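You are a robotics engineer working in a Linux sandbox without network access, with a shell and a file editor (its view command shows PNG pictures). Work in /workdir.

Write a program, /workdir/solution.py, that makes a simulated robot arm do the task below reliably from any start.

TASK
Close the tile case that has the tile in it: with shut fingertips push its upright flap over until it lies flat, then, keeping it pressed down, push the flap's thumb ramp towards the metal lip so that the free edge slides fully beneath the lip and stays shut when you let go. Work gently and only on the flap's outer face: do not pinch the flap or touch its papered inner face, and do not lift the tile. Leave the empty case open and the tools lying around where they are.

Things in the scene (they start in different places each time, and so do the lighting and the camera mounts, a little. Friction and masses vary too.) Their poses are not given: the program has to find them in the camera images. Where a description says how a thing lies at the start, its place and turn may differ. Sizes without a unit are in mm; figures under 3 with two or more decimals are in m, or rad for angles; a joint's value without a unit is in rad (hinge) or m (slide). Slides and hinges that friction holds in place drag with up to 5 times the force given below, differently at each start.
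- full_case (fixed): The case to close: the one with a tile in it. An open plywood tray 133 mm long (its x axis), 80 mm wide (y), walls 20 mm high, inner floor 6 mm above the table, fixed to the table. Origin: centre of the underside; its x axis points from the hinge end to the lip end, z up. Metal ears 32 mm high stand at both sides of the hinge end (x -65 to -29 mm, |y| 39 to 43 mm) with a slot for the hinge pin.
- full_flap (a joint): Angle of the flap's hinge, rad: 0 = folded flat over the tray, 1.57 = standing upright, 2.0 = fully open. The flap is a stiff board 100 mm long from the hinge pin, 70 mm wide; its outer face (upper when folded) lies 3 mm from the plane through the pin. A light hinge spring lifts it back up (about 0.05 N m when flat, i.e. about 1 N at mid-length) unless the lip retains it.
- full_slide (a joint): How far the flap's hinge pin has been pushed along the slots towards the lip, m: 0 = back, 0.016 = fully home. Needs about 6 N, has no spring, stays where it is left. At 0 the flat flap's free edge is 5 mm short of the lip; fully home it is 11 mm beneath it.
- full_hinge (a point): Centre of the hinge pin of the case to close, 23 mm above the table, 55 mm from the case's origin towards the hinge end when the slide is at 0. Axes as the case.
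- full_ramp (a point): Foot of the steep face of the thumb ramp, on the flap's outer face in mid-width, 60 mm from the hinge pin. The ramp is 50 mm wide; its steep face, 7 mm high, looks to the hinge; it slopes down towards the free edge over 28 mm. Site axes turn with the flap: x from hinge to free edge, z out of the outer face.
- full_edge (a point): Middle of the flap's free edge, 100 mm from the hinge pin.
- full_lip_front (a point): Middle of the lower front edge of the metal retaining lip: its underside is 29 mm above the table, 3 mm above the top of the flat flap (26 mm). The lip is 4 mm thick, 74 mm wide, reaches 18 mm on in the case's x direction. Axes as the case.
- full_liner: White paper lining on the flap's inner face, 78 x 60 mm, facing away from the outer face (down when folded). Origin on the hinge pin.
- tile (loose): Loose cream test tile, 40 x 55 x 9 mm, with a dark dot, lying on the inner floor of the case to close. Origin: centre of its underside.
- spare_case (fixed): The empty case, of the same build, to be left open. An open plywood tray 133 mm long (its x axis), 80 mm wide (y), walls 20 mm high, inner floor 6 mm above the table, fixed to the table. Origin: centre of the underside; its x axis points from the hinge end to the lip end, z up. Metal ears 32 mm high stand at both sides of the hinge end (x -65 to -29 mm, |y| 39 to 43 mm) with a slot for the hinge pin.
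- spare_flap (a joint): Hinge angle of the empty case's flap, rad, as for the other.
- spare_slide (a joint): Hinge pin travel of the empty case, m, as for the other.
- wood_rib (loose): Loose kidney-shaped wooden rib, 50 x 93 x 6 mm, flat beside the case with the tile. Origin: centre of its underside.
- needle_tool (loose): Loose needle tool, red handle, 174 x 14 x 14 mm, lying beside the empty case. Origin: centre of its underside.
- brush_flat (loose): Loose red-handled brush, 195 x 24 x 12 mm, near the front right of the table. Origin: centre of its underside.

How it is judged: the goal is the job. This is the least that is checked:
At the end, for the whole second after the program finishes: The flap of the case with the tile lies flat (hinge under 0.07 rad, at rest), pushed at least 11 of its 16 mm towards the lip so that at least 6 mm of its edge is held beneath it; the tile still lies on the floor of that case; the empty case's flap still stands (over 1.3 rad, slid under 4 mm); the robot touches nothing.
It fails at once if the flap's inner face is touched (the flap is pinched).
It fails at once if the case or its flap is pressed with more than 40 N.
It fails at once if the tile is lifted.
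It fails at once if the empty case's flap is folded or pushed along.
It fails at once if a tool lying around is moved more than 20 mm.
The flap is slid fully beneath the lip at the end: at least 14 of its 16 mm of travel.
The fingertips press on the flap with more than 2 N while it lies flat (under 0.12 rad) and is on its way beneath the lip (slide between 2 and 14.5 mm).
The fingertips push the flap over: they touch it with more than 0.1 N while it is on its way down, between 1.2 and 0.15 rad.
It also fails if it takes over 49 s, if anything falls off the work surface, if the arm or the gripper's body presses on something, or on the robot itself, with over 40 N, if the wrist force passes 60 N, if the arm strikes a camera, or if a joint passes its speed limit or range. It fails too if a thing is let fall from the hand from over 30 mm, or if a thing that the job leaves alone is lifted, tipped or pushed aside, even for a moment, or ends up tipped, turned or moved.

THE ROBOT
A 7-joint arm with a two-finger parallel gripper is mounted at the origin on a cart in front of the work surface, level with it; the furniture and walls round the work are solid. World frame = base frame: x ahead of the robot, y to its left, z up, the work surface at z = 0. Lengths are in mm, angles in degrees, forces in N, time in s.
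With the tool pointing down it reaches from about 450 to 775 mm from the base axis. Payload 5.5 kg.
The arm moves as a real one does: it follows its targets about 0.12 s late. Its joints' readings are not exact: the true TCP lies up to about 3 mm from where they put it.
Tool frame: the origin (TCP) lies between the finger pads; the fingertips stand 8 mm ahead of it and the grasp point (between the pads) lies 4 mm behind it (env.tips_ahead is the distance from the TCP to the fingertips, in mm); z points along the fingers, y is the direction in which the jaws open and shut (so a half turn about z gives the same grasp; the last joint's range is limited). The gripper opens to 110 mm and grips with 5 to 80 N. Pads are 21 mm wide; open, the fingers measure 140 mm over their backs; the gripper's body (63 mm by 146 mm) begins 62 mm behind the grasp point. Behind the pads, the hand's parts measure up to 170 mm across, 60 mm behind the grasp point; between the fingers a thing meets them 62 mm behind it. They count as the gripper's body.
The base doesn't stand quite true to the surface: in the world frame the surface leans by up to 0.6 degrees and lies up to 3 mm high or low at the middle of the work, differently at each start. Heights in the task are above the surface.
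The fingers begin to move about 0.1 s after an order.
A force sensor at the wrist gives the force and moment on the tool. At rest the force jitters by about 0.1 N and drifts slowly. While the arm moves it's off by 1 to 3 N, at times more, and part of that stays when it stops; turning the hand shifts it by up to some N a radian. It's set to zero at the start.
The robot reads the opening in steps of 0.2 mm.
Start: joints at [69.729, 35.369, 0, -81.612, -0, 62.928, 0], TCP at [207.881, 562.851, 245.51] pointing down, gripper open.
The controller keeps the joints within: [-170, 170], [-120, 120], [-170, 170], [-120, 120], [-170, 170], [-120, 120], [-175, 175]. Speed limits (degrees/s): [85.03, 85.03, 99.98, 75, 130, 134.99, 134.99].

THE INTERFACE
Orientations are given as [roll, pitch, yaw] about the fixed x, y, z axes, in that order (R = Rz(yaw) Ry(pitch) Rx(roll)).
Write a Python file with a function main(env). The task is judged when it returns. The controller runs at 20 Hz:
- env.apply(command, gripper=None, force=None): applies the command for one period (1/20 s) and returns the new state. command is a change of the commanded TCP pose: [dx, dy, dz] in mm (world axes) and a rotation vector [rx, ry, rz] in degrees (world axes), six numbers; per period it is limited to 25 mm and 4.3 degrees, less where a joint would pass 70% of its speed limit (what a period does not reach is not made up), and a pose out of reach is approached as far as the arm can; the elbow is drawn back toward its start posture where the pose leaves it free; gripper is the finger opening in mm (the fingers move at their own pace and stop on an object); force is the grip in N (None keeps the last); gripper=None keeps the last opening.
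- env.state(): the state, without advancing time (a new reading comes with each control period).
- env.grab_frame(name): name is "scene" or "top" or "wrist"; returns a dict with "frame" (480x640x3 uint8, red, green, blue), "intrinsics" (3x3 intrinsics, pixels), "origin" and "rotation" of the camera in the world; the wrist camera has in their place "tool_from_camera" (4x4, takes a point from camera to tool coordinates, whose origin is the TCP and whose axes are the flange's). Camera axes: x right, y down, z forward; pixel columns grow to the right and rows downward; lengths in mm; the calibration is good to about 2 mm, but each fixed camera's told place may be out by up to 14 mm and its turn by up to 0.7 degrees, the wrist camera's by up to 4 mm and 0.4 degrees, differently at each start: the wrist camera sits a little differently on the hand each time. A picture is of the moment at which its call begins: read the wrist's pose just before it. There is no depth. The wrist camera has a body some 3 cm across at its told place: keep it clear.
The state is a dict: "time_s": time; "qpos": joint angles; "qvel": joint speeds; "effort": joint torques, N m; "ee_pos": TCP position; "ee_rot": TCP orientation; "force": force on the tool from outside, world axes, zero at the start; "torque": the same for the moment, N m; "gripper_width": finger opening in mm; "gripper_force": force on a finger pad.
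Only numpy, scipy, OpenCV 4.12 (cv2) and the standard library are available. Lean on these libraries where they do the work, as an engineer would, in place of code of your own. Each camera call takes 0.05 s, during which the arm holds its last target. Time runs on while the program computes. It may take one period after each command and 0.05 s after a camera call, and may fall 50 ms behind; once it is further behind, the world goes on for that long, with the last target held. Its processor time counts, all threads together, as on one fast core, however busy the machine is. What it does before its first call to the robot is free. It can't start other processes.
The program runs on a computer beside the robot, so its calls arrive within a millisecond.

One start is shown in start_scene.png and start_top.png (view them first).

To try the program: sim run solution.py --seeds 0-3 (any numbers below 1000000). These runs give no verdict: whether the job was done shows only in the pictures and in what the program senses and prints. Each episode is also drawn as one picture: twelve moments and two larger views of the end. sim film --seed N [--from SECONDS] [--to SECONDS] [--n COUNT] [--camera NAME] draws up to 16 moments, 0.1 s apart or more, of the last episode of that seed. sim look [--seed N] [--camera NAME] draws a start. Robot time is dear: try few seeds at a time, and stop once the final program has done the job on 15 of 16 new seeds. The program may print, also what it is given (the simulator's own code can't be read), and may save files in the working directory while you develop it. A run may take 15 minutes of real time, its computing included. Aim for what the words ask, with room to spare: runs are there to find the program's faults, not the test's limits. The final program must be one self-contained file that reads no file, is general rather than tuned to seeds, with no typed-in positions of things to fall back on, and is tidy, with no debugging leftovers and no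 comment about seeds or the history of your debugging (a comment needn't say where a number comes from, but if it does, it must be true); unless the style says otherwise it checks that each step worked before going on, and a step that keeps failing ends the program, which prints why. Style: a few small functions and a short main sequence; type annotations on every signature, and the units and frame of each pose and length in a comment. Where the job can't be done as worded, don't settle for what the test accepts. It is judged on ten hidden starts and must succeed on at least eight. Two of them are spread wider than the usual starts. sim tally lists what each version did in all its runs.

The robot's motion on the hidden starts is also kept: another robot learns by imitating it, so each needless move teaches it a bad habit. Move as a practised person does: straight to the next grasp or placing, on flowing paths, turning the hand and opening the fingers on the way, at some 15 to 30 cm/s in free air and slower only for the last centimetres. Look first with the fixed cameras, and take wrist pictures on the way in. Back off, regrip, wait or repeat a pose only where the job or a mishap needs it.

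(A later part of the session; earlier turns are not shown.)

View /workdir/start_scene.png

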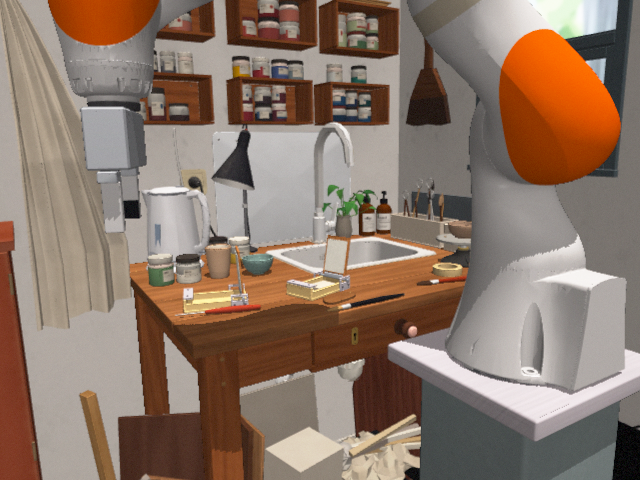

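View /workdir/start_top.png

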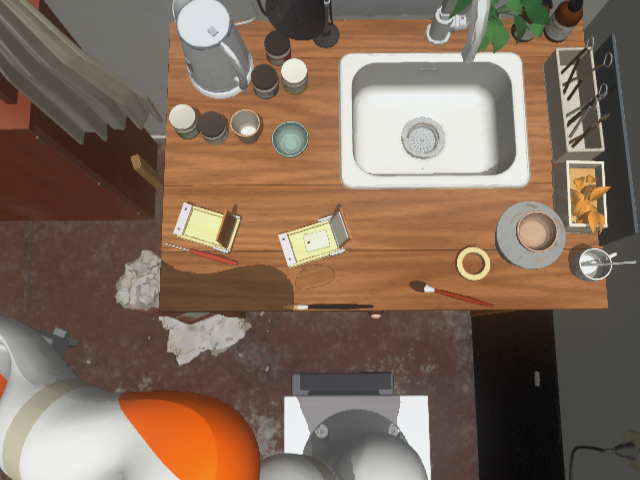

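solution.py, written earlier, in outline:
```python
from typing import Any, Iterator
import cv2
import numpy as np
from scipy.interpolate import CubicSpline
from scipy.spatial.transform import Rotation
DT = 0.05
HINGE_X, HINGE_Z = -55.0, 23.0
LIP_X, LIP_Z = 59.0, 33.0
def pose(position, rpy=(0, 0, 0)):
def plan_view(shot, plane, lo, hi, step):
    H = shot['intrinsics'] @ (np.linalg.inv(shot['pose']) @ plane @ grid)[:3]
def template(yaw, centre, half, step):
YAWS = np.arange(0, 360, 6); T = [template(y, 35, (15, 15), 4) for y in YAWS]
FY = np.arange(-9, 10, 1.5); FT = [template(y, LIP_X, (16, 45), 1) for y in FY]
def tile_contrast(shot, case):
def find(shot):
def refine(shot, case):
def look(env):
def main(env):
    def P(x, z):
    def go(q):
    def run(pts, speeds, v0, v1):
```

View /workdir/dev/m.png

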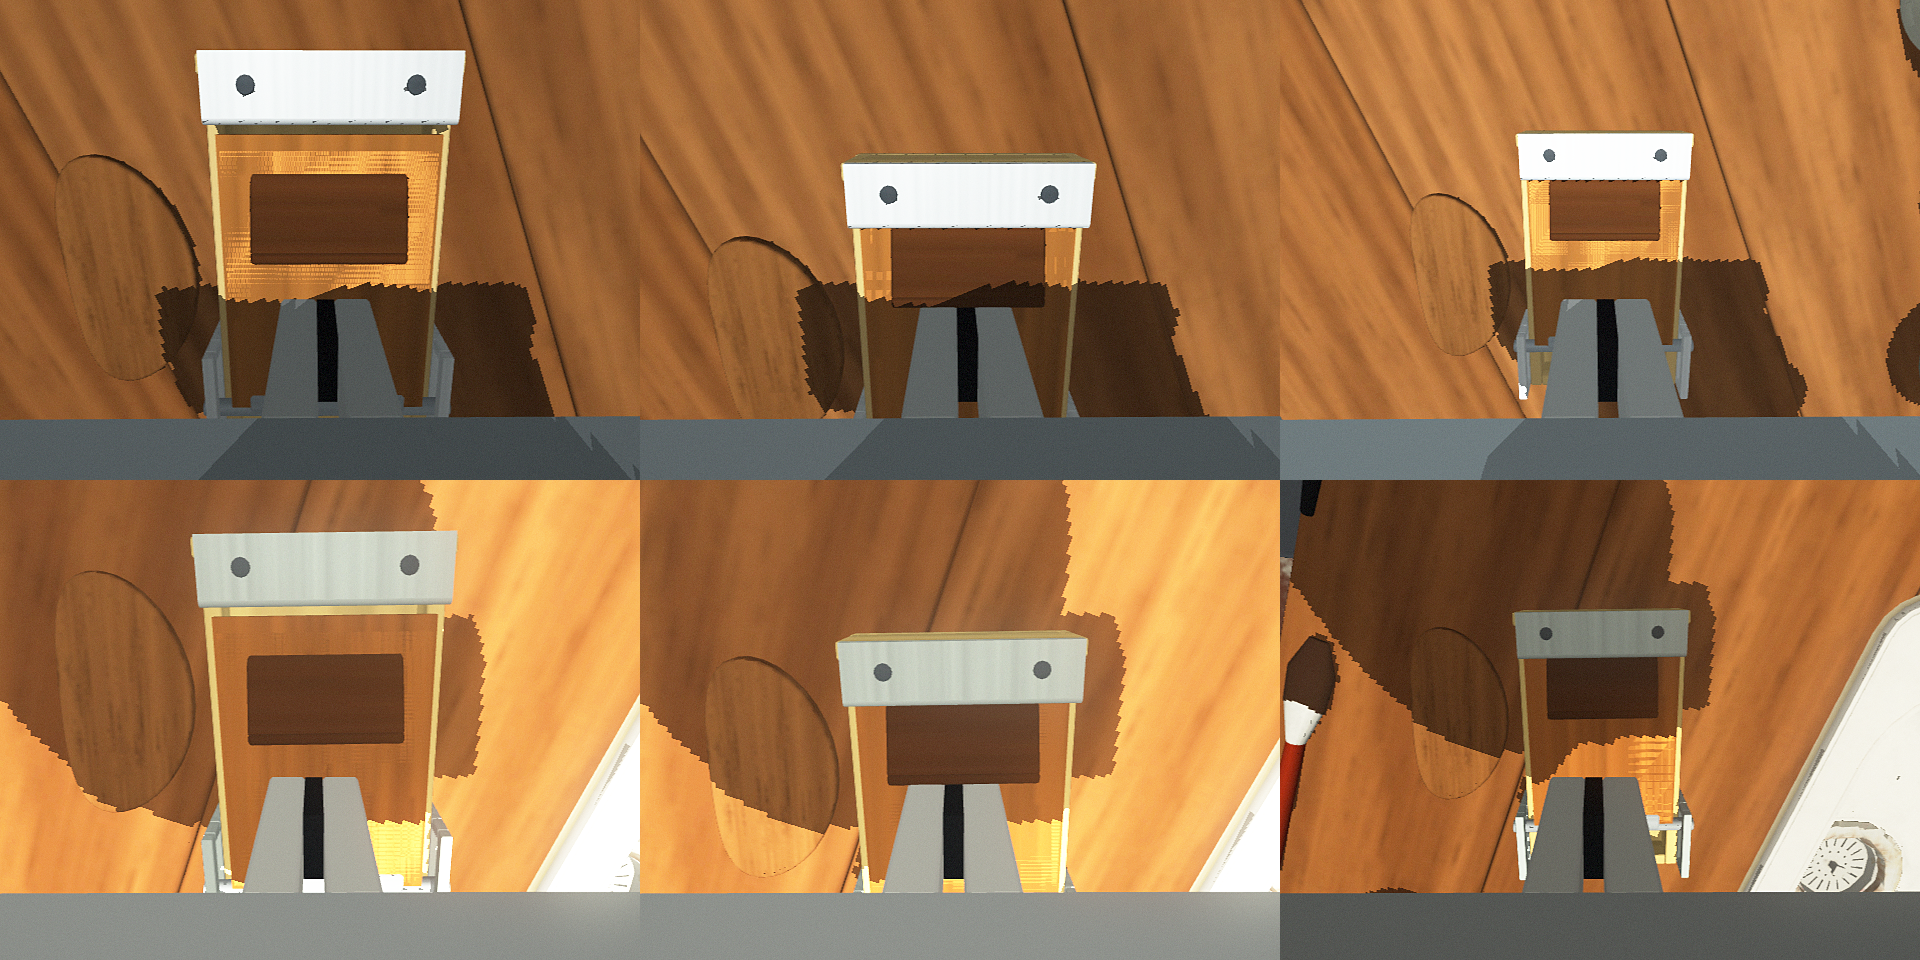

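```bash
cd /workdir; cat > solution.py <<'E'
"""Close the tile case that holds the tile: fold its flap, press it, slide it under the lip.

Lengths are in mm, angles in degrees, forces in N, time in s. Poses are 4x4 matrices.
World frame: the robot's base. Case frame: origin at the centre of the case's underside,
x from the hinge end to the lip end, z up. A `case` is that frame's pose in the world.
The hand points down with its camera towards the lip and is steered by its "tip": the
middle of the shut fingertips' lower edge on the lip's side.
"""
from typing import Any, Sequence

import cv2
import numpy as np
from scipy.interpolate import CubicSpline
from scipy.spatial.transform import Rotation

cv2.setNumThreads(1)

Vector = Sequence[float] | np.ndarray
Shot = dict[str, Any]  # a camera frame, with "pose" added: the camera in the world

PERIOD = 0.05  # s
PAD_HALF_WIDTH = 10.5  # mm from the tool axis to the tip

# The case, mm in the case frame, with the flap flat and not yet slid.
HINGE_X, HINGE_Z = -55.0, 23.0
LIP_X, LIP_Z = 59.0, 33.0  # centre of the lip's top, which is level with the ramp's crest
FLAP_Z = 26.0  # the flap's outer face
RAMP_X = 5.0  # the ramp's steep face
TRAVEL, ENOUGH_TRAVEL = 16.0, 14.0

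# Tip places, mm in the case frame.
OVER_Z = 155.0  # clears the upright flaps
LANDING_X, HOVER_Z = RAMP_X - 10.0, FLAP_Z + 10.0
CLEAR_Z = 80.0  # off the shut flap, yet still behind one that springs back up

PRESS = 5.0  # N that hold the flap down
MAX_PUSH = 35.0  # N along the slots
BUMP = 20.0  # N that mean a collision on a free path

# Colours as (green / red, blue / green), which shadows hardly change.
TABLE, PLYWOOD, METAL = (0.6, 0.6), (0.92, 0.68), (1.0, 1.0)


class StepFailed(Exception):
    """A step did not work; the message says why."""


def pose(position: Vector, rpy: Vector = (0, 0, 0)) -> np.ndarray:
    """Pose from a position (mm) and roll, pitch, yaw (degrees), both in the parent frame."""
    matrix = np.eye(4)
    matrix[:3, :3] = Rotation.from_euler("xyz", rpy, degrees=True).as_matrix()
    matrix[:3, 3] = position
    return matrix


# ---------------------------------------------------------------- seeing

def look(env: Any, name: str) -> Shot:
    """Take a picture and attach the camera's world pose."""
    state = env.state()
    shot = env.grab_frame(name)
    if name == "wrist":
        return {**shot, "pose": pose(state["ee_pos"], state["ee_rot"]) @ shot["tool_from_camera"]}
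    return {**shot, "pose": pose(shot["origin"], shot["rotation"])}


def plan_view(shot: Shot, plane: np.ndarray, low: Vector, high: Vector, step: float) -> np.ndarray:
    """RGB picture of the xy plane of the world pose `plane`: columns along x, rows along y.

    `low` and `high` are its (x, y) corners in that plane and `step` is its pixel size, in mm.
    """
    grid = np.array([[step, 0, low[0]], [0, step, low[1]], [0, 0, 0], [0, 0, 1]])
    homography = shot["intrinsics"] @ (np.linalg.inv(shot["pose"]) @ plane @ grid)[:3]
    size = [round((b - a) / step) + 1 for a, b in zip(low, high)]
    view = cv2.warpPerspective(shot["frame"], homography, size, flags=cv2.WARP_INVERSE_MAP | cv2.INTER_LINEAR)
    return view.astype(np.float32) + 1


def colour_ratios(rgb: np.ndarray) -> np.ndarray:
    """(green / red, blue / green) of each pixel."""
    return np.clip(rgb[..., 1:] / rgb[..., :2], 0.5, 1.05)


def case_template(yaw: float, centre_x: float, size: Vector, step: float) -> np.ndarray:
    """Colour ratios of a case turned by `yaw` (degrees), centred on its point `centre_x` (mm).

    `size` is (columns, rows) and `step` the pixel size in mm.
    """
    u, v = np.meshgrid(*[(np.arange(4 * n) - (4 * n - 1) / 2) * step / 4 for n in size])
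    cos, sin = np.cos(np.radians(yaw)), np.sin(np.radians(yaw))
    x, y = cos * u + sin * v + centre_x, cos * v - sin * u  # mm, case frame
    template = np.full((*x.shape, 2), TABLE, np.float32)
    template[(abs(x) < 66.5) & (abs(y) < 40)] = PLYWOOD
    template[(abs(x - LIP_X) < 9) & (abs(y) < 37)] = METAL
    return cv2.resize(template, size, interpolation=cv2.INTER_AREA)


COARSE_X = 35.0  # mm, case frame: middle of the half that the standing flap does not hide
COARSE_YAWS, FINE_YAWS = np.arange(0, 360, 6), np.arange(-9, 10, 1.5)  # degrees
COARSE_TEMPLATES = [case_template(yaw, COARSE_X, (31, 31), 4) for yaw in COARSE_YAWS]
FINE_TEMPLATES = [case_template(yaw, LIP_X, (33, 91), 1) for yaw in FINE_YAWS]


def match(view: np.ndarray, templates: list[np.ndarray]) -> np.ndarray:
    """Correlation of an RGB plan view with each template, as [template, row, column]."""
    ratios = colour_ratios(view)
    return np.array([cv2.matchTemplate(ratios, template, cv2.TM_CCOEFF_NORMED) for template in templates])


def tile_contrast(shot: Shot, case: np.ndarray) -> float:
    """How much whiter part of the case's floor is than the rest: near 0 for bare plywood."""
    floor = plan_view(shot, case @ pose([0, 0, 15]), (-16, -30), (36, 30), 2)
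    plywood, palest = np.percentile(colour_ratios(floor)[..., 1], [20, 85])
    return float(palest - plywood)


def find_full_case(shot: Shot) -> np.ndarray:
    """Rough world pose of the case with the tile, from the top camera."""
    low, high, step = np.array([330, -330]), (810, 530), 4  # mm, world: the bench within reach
    scores = match(plan_view(shot, pose([0, 0, 25]), low, high, step), COARSE_TEMPLATES)
    rows, columns = np.indices(scores.shape[1:])
    places = low + step * (np.dstack([columns, rows]) + len(COARSE_TEMPLATES[0]) // 2)  # mm, world
    cases = []
    for _ in range(2):
        turn, row, column = np.unravel_index(scores.argmax(), scores.shape)
        cases.append(pose([*places[row, column], 0], [0, 0, COARSE_YAWS[turn]]) @ pose([-COARSE_X, 0, 0]))
        scores[:, np.linalg.norm(places - cases[-1][:2, 3], axis=2) < 80] = -1
    contrasts = [tile_contrast(shot, case) for case in cases]
    if max(contrasts) < 0.09:
        raise StepFailed("the top camera shows no case with a tile in it")
    return cases[int(np.argmax(contrasts))]


def refine_case(shot: Shot, case: np.ndarray) -> np.ndarray:
    """World pose of the case, corrected by up to 40 mm from where a wrist picture shows its lip."""
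    lip = case @ pose([LIP_X, 0, LIP_Z])
    scores = match(plan_view(shot, lip, (-56, -85), (56, 85), 1), FINE_TEMPLATES)
    turn, row, column = np.unravel_index(scores.argmax(), scores.shape)
    if scores.max() < 0.55:
        raise StepFailed("the wrist camera does not see the case's lip")
    return lip @ pose([column - 40, row - 40, 0], [0, 0, FINE_YAWS[turn]]) @ pose([-LIP_X, 0, -LIP_Z])


def seen_travel(shot: Shot, case: np.ndarray) -> float | None:
    """How far (mm) the flat flap has slid, from the dark ramp's place; None if it is not flat."""
    first_x, step = RAMP_X - 8, 0.5  # mm, case frame
    view = plan_view(shot, case @ pose([0, 0, LIP_Z]), (first_x, -30), (RAMP_X + 30, 30), step)
    red = np.log(view[..., 0])
    y = np.linspace(-30, 30, len(red))
    # Comparing across the ramp's sides (|y| = 25 mm) cancels the shadows that lie over both.
    sides = [red[abs(y - 28 * side) < 1.1].mean(0) - red[abs(y - 21 * side) < 1.1].mean(0) for side in (-1, 1)]
    on_ramp = np.max(sides, axis=0) > 0.2
    crest = int(np.argmin(np.cumsum(np.r_[0, on_ramp - 0.5])))
    if on_ramp[crest:].sum() * step < 8:
        return None
    return first_x + crest * step - RAMP_X


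# ---------------------------------------------------------------- moving

class Hand:
    """Steers the shut fingers; a target is the TCP's world x, y, z (mm) and yaw (degrees)."""

    def __init__(self, env: Any) -> None:
        self.env = env
        state = env.state()
        self.target = np.r_[state["ee_pos"], state["ee_rot"][2]]

    def at(self, case: np.ndarray, x: float, z: float) -> np.ndarray:
        """The target that puts the tip at (x, 0, z), mm in the case frame."""
        tcp = case @ [x - PAD_HALF_WIDTH, 0, z + self.env.tips_ahead, 1]
        yaw = np.degrees(np.arctan2(-case[1, 0], -case[0, 0]))
        return np.r_[tcp[:3], self.target[3] + (yaw - self.target[3] + 180) % 360 - 180]

    def tip(self, case: np.ndarray) -> tuple[float, float]:
        """The tip's measured x and z, mm in the case frame."""
        tcp = np.linalg.inv(case) @ np.r_[self.env.state()["ee_pos"], 1]
        return tcp[0] + PAD_HALF_WIDTH, tcp[2] - self.env.tips_ahead

    def force(self, case: np.ndarray) -> np.ndarray:
        """The force on the hand, N in the case's axes."""
        return case[:3, :3].T @ self.env.state()["force"]

    def step(self, target: np.ndarray) -> None:
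        """Command `target` for one period."""
        change = target - self.target
        self.env.apply([*change[:3], 0, 0, change[3]], gripper=0, force=20)
        self.target = target

    def glide(self, targets: list[np.ndarray], speeds: Vector,
              start: Vector = (0, 0, 0), end: Vector = (0, 0, 0)) -> None:
        """Flow through `targets` at the legs' mean `speeds`; `start`, `end`: world velocities. All mm/s."""
        points = np.array([self.target, *targets])
        times = np.r_[0, np.cumsum(np.linalg.norm(np.diff(points[:, :3], axis=0), axis=1) / speeds)]
        path = CubicSpline(times, points, bc_type=((1, [*start, 0]), (1, [*end, 0])))
        limit = BUMP + np.linalg.norm(self.env.state()["force"])
        for time in np.linspace(0, times[-1], round(times[-1] / PERIOD) + 1)[1:]:
            self.step(path(time))
            if np.linalg.norm(self.env.state()["force"]) > limit:
                self.step(np.r_[self.env.state()["ee_pos"], self.target[3]])
                raise StepFailed("the hand bumped into something on its way")


def fly_over(hand: Hand, case: np.ndarray) -> np.ndarray:
    """Pass over the case to behind its flap, looking on the way; return the corrected case pose."""
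    passing = -170 * case[:3, 0]  # mm/s, world
    hand.glide([hand.at(case, 0, OVER_Z)], [220], end=passing)
    case = refine_case(look(hand.env, "wrist"), case)
    hand.glide([hand.at(case, -85, OVER_Z - 5), hand.at(case, -112, 112)], [165, 145],
               start=passing, end=(0, 0, -130))
    return case


def fold_flap(hand: Hand, case: np.ndarray, sinking: float) -> None:
    """From behind the flap, sinking at `sinking` mm/s, push it over until it is nearly flat."""
    radius = 47.0  # mm from the hinge: short of the ramp
    arc = [hand.at(case, HINGE_X + radius * np.cos(angle), HINGE_Z + radius * np.sin(angle))
           for angle in np.radians([94, 64, 38])]
    hand.glide([hand.at(case, -95, 76), *arc, hand.at(case, LANDING_X, HOVER_Z)], [125, 110, 90, 70, 45],
               start=(0, 0, -sinking), end=(0, 0, -10))


def press_flat(hand: Hand, case: np.ndarray) -> tuple[np.ndarray, np.ndarray]:
    """Sink until the flap lies on the tray.

    Returns the case's world pose with its height as felt, and the force reading (N, case axes)
    from before the flap came to rest.
    """
    readings = [hand.force(case)]
    for z in np.arange(HOVER_Z, FLAP_Z - 12, -0.45)[1:]:
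        hand.step(hand.at(case, LANDING_X, z))
        unloaded = np.median(readings[-8:], axis=0)
        readings.append(hand.force(case))
        if readings[-1][2] - unloaded[2] > 3:
            return case @ pose([0, 0, hand.tip(case)[1] - FLAP_Z]), unloaded
    raise StepFailed("the fingertips did not feel the flap come to rest on the tray")


def slide_home(hand: Hand, case: np.ndarray, unloaded: np.ndarray) -> None:
    """Hold the flap down and push its ramp until the end stop is felt, then unload the fingers.

    `unloaded` is the force reading (N, case axes) that counts as zero for the pressing.
    """
    x, z = LANDING_X, FLAP_Z - 0.1  # the commanded tip, mm in the case frame
    drag = 0.0  # N needed to keep the flap sliding, learnt over the first half of its travel
    while x < RAMP_X + TRAVEL + 12:
        push, press = -hand.force(case)[0], hand.force(case)[2] - unloaded[2]
        travel = hand.tip(case)[0] - RAMP_X
        if travel < TRAVEL / 2 + 1:
            drag = push
        if push > min(drag + 5, MAX_PUSH):
            break
        top_speed = 25 if travel < TRAVEL / 2 - 1 else 9  # mm/s
        x += PERIOD * top_speed * np.clip((MAX_PUSH - push) / 20, 0.25, 1)
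        z += np.clip(0.012 * (press - PRESS), -0.1, 0.1)
        hand.step(hand.at(case, x, z))
    hand.step(hand.at(case, hand.tip(case)[0] - 1.5, z + 0.5))


def let_go(hand: Hand, case: np.ndarray) -> float | None:
    """Lift the fingers off, backwards from the ramp; return the travel (mm) seen, None if not flat."""
    hand.glide([hand.at(case, LANDING_X, CLEAR_Z)], [100])
    shot = look(hand.env, "wrist")
    return seen_travel(shot, refine_case(shot, case))


def main(env: Any) -> None:
    """Find the case with the tile, close it and check that it stays shut."""
    hand = Hand(env)
    try:
        case = fly_over(hand, find_full_case(look(env, "top")))
        fold_flap(hand, case, sinking=130)
        for tries_left in (2, 1, 0):
            case, unloaded = press_flat(hand, case)
            slide_home(hand, case, unloaded)
            travel = let_go(hand, case)
            if travel is not None and travel >= ENOUGH_TRAVEL:
                print(f"Closed: the flap lies flat, slid {travel:.1f} mm beneath the lip.")
                return
            fault = "the flap did not stay flat" if travel is None else f"the flap slid only {travel:.1f} mm"
            if not tries_left:
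                raise StepFailed(fault)
            print(f"Trying again: {fault}.")
            if travel is None:
                hand.glide([hand.at(case, -112, 95)], [150])
                fold_flap(hand, case, sinking=0)
            else:
                hand.glide([hand.at(case, LANDING_X, HOVER_Z)], [80], end=(0, 0, -10))
    except StepFailed as failure:
        print(f"Stopped: {failure}.")
E
cat > dev/tv.py <<'E'
import sys,pickle,glob,numpy as np,cv2
sys.path.insert(0,'.'); import solution as S
def sh(e):
    n,st,f=e
    return {**f,'pose':S.pose(st['ee_pos'],st['ee_rot'])@f['tool_from_camera'] if n=='wrist' else S.pose(f['origin'],f['rotation'])}
for fn,dz in (('dev/l_2674_884.pkl',4.6),('dev/l_2684_893.pkl',.8)):
    s0,log,shots=pickle.load(open(fn,'rb'))
    c=S.refine_case(sh(shots[1]),S.find_full_case(sh(shots[0])))@S.pose([0,0,dz])
    for e in shots[1:]:
        s=sh(e);c2=S.refine_case(s,c)
        sc=S.match(S.plan_view(s,c@S.pose([59,0,33]),(-56,-85),(56,85),1),S.FINE_TEMPLATES).max()
        print(fn,round(sc,2),(np.linalg.inv(c)@c2)[:2,3].round(1),S.seen_travel(s,c2))
E
python3 dev/tv.py
```

```text
dev/l_2674_884.pkl 0.9 [1. 0.] None
dev/l_2674_884.pkl 0.85 [ 0. -1.] -0.5
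dev/l_2674_884.pkl 0.81 [ 1. -1.] 15.0
dev/l_2674_884.pkl 0.83 [ 1. -1.] 14.0
dev/l_2684_893.pkl 0.88 [0. 0.] None
dev/l_2684_893.pkl 0.87 [0. 0.] -1.0
dev/l_2684_893.pkl 0.82 [1. 1.] 14.5
dev/l_2684_893.pkl 0.84 [0. 0.] 14.0
```

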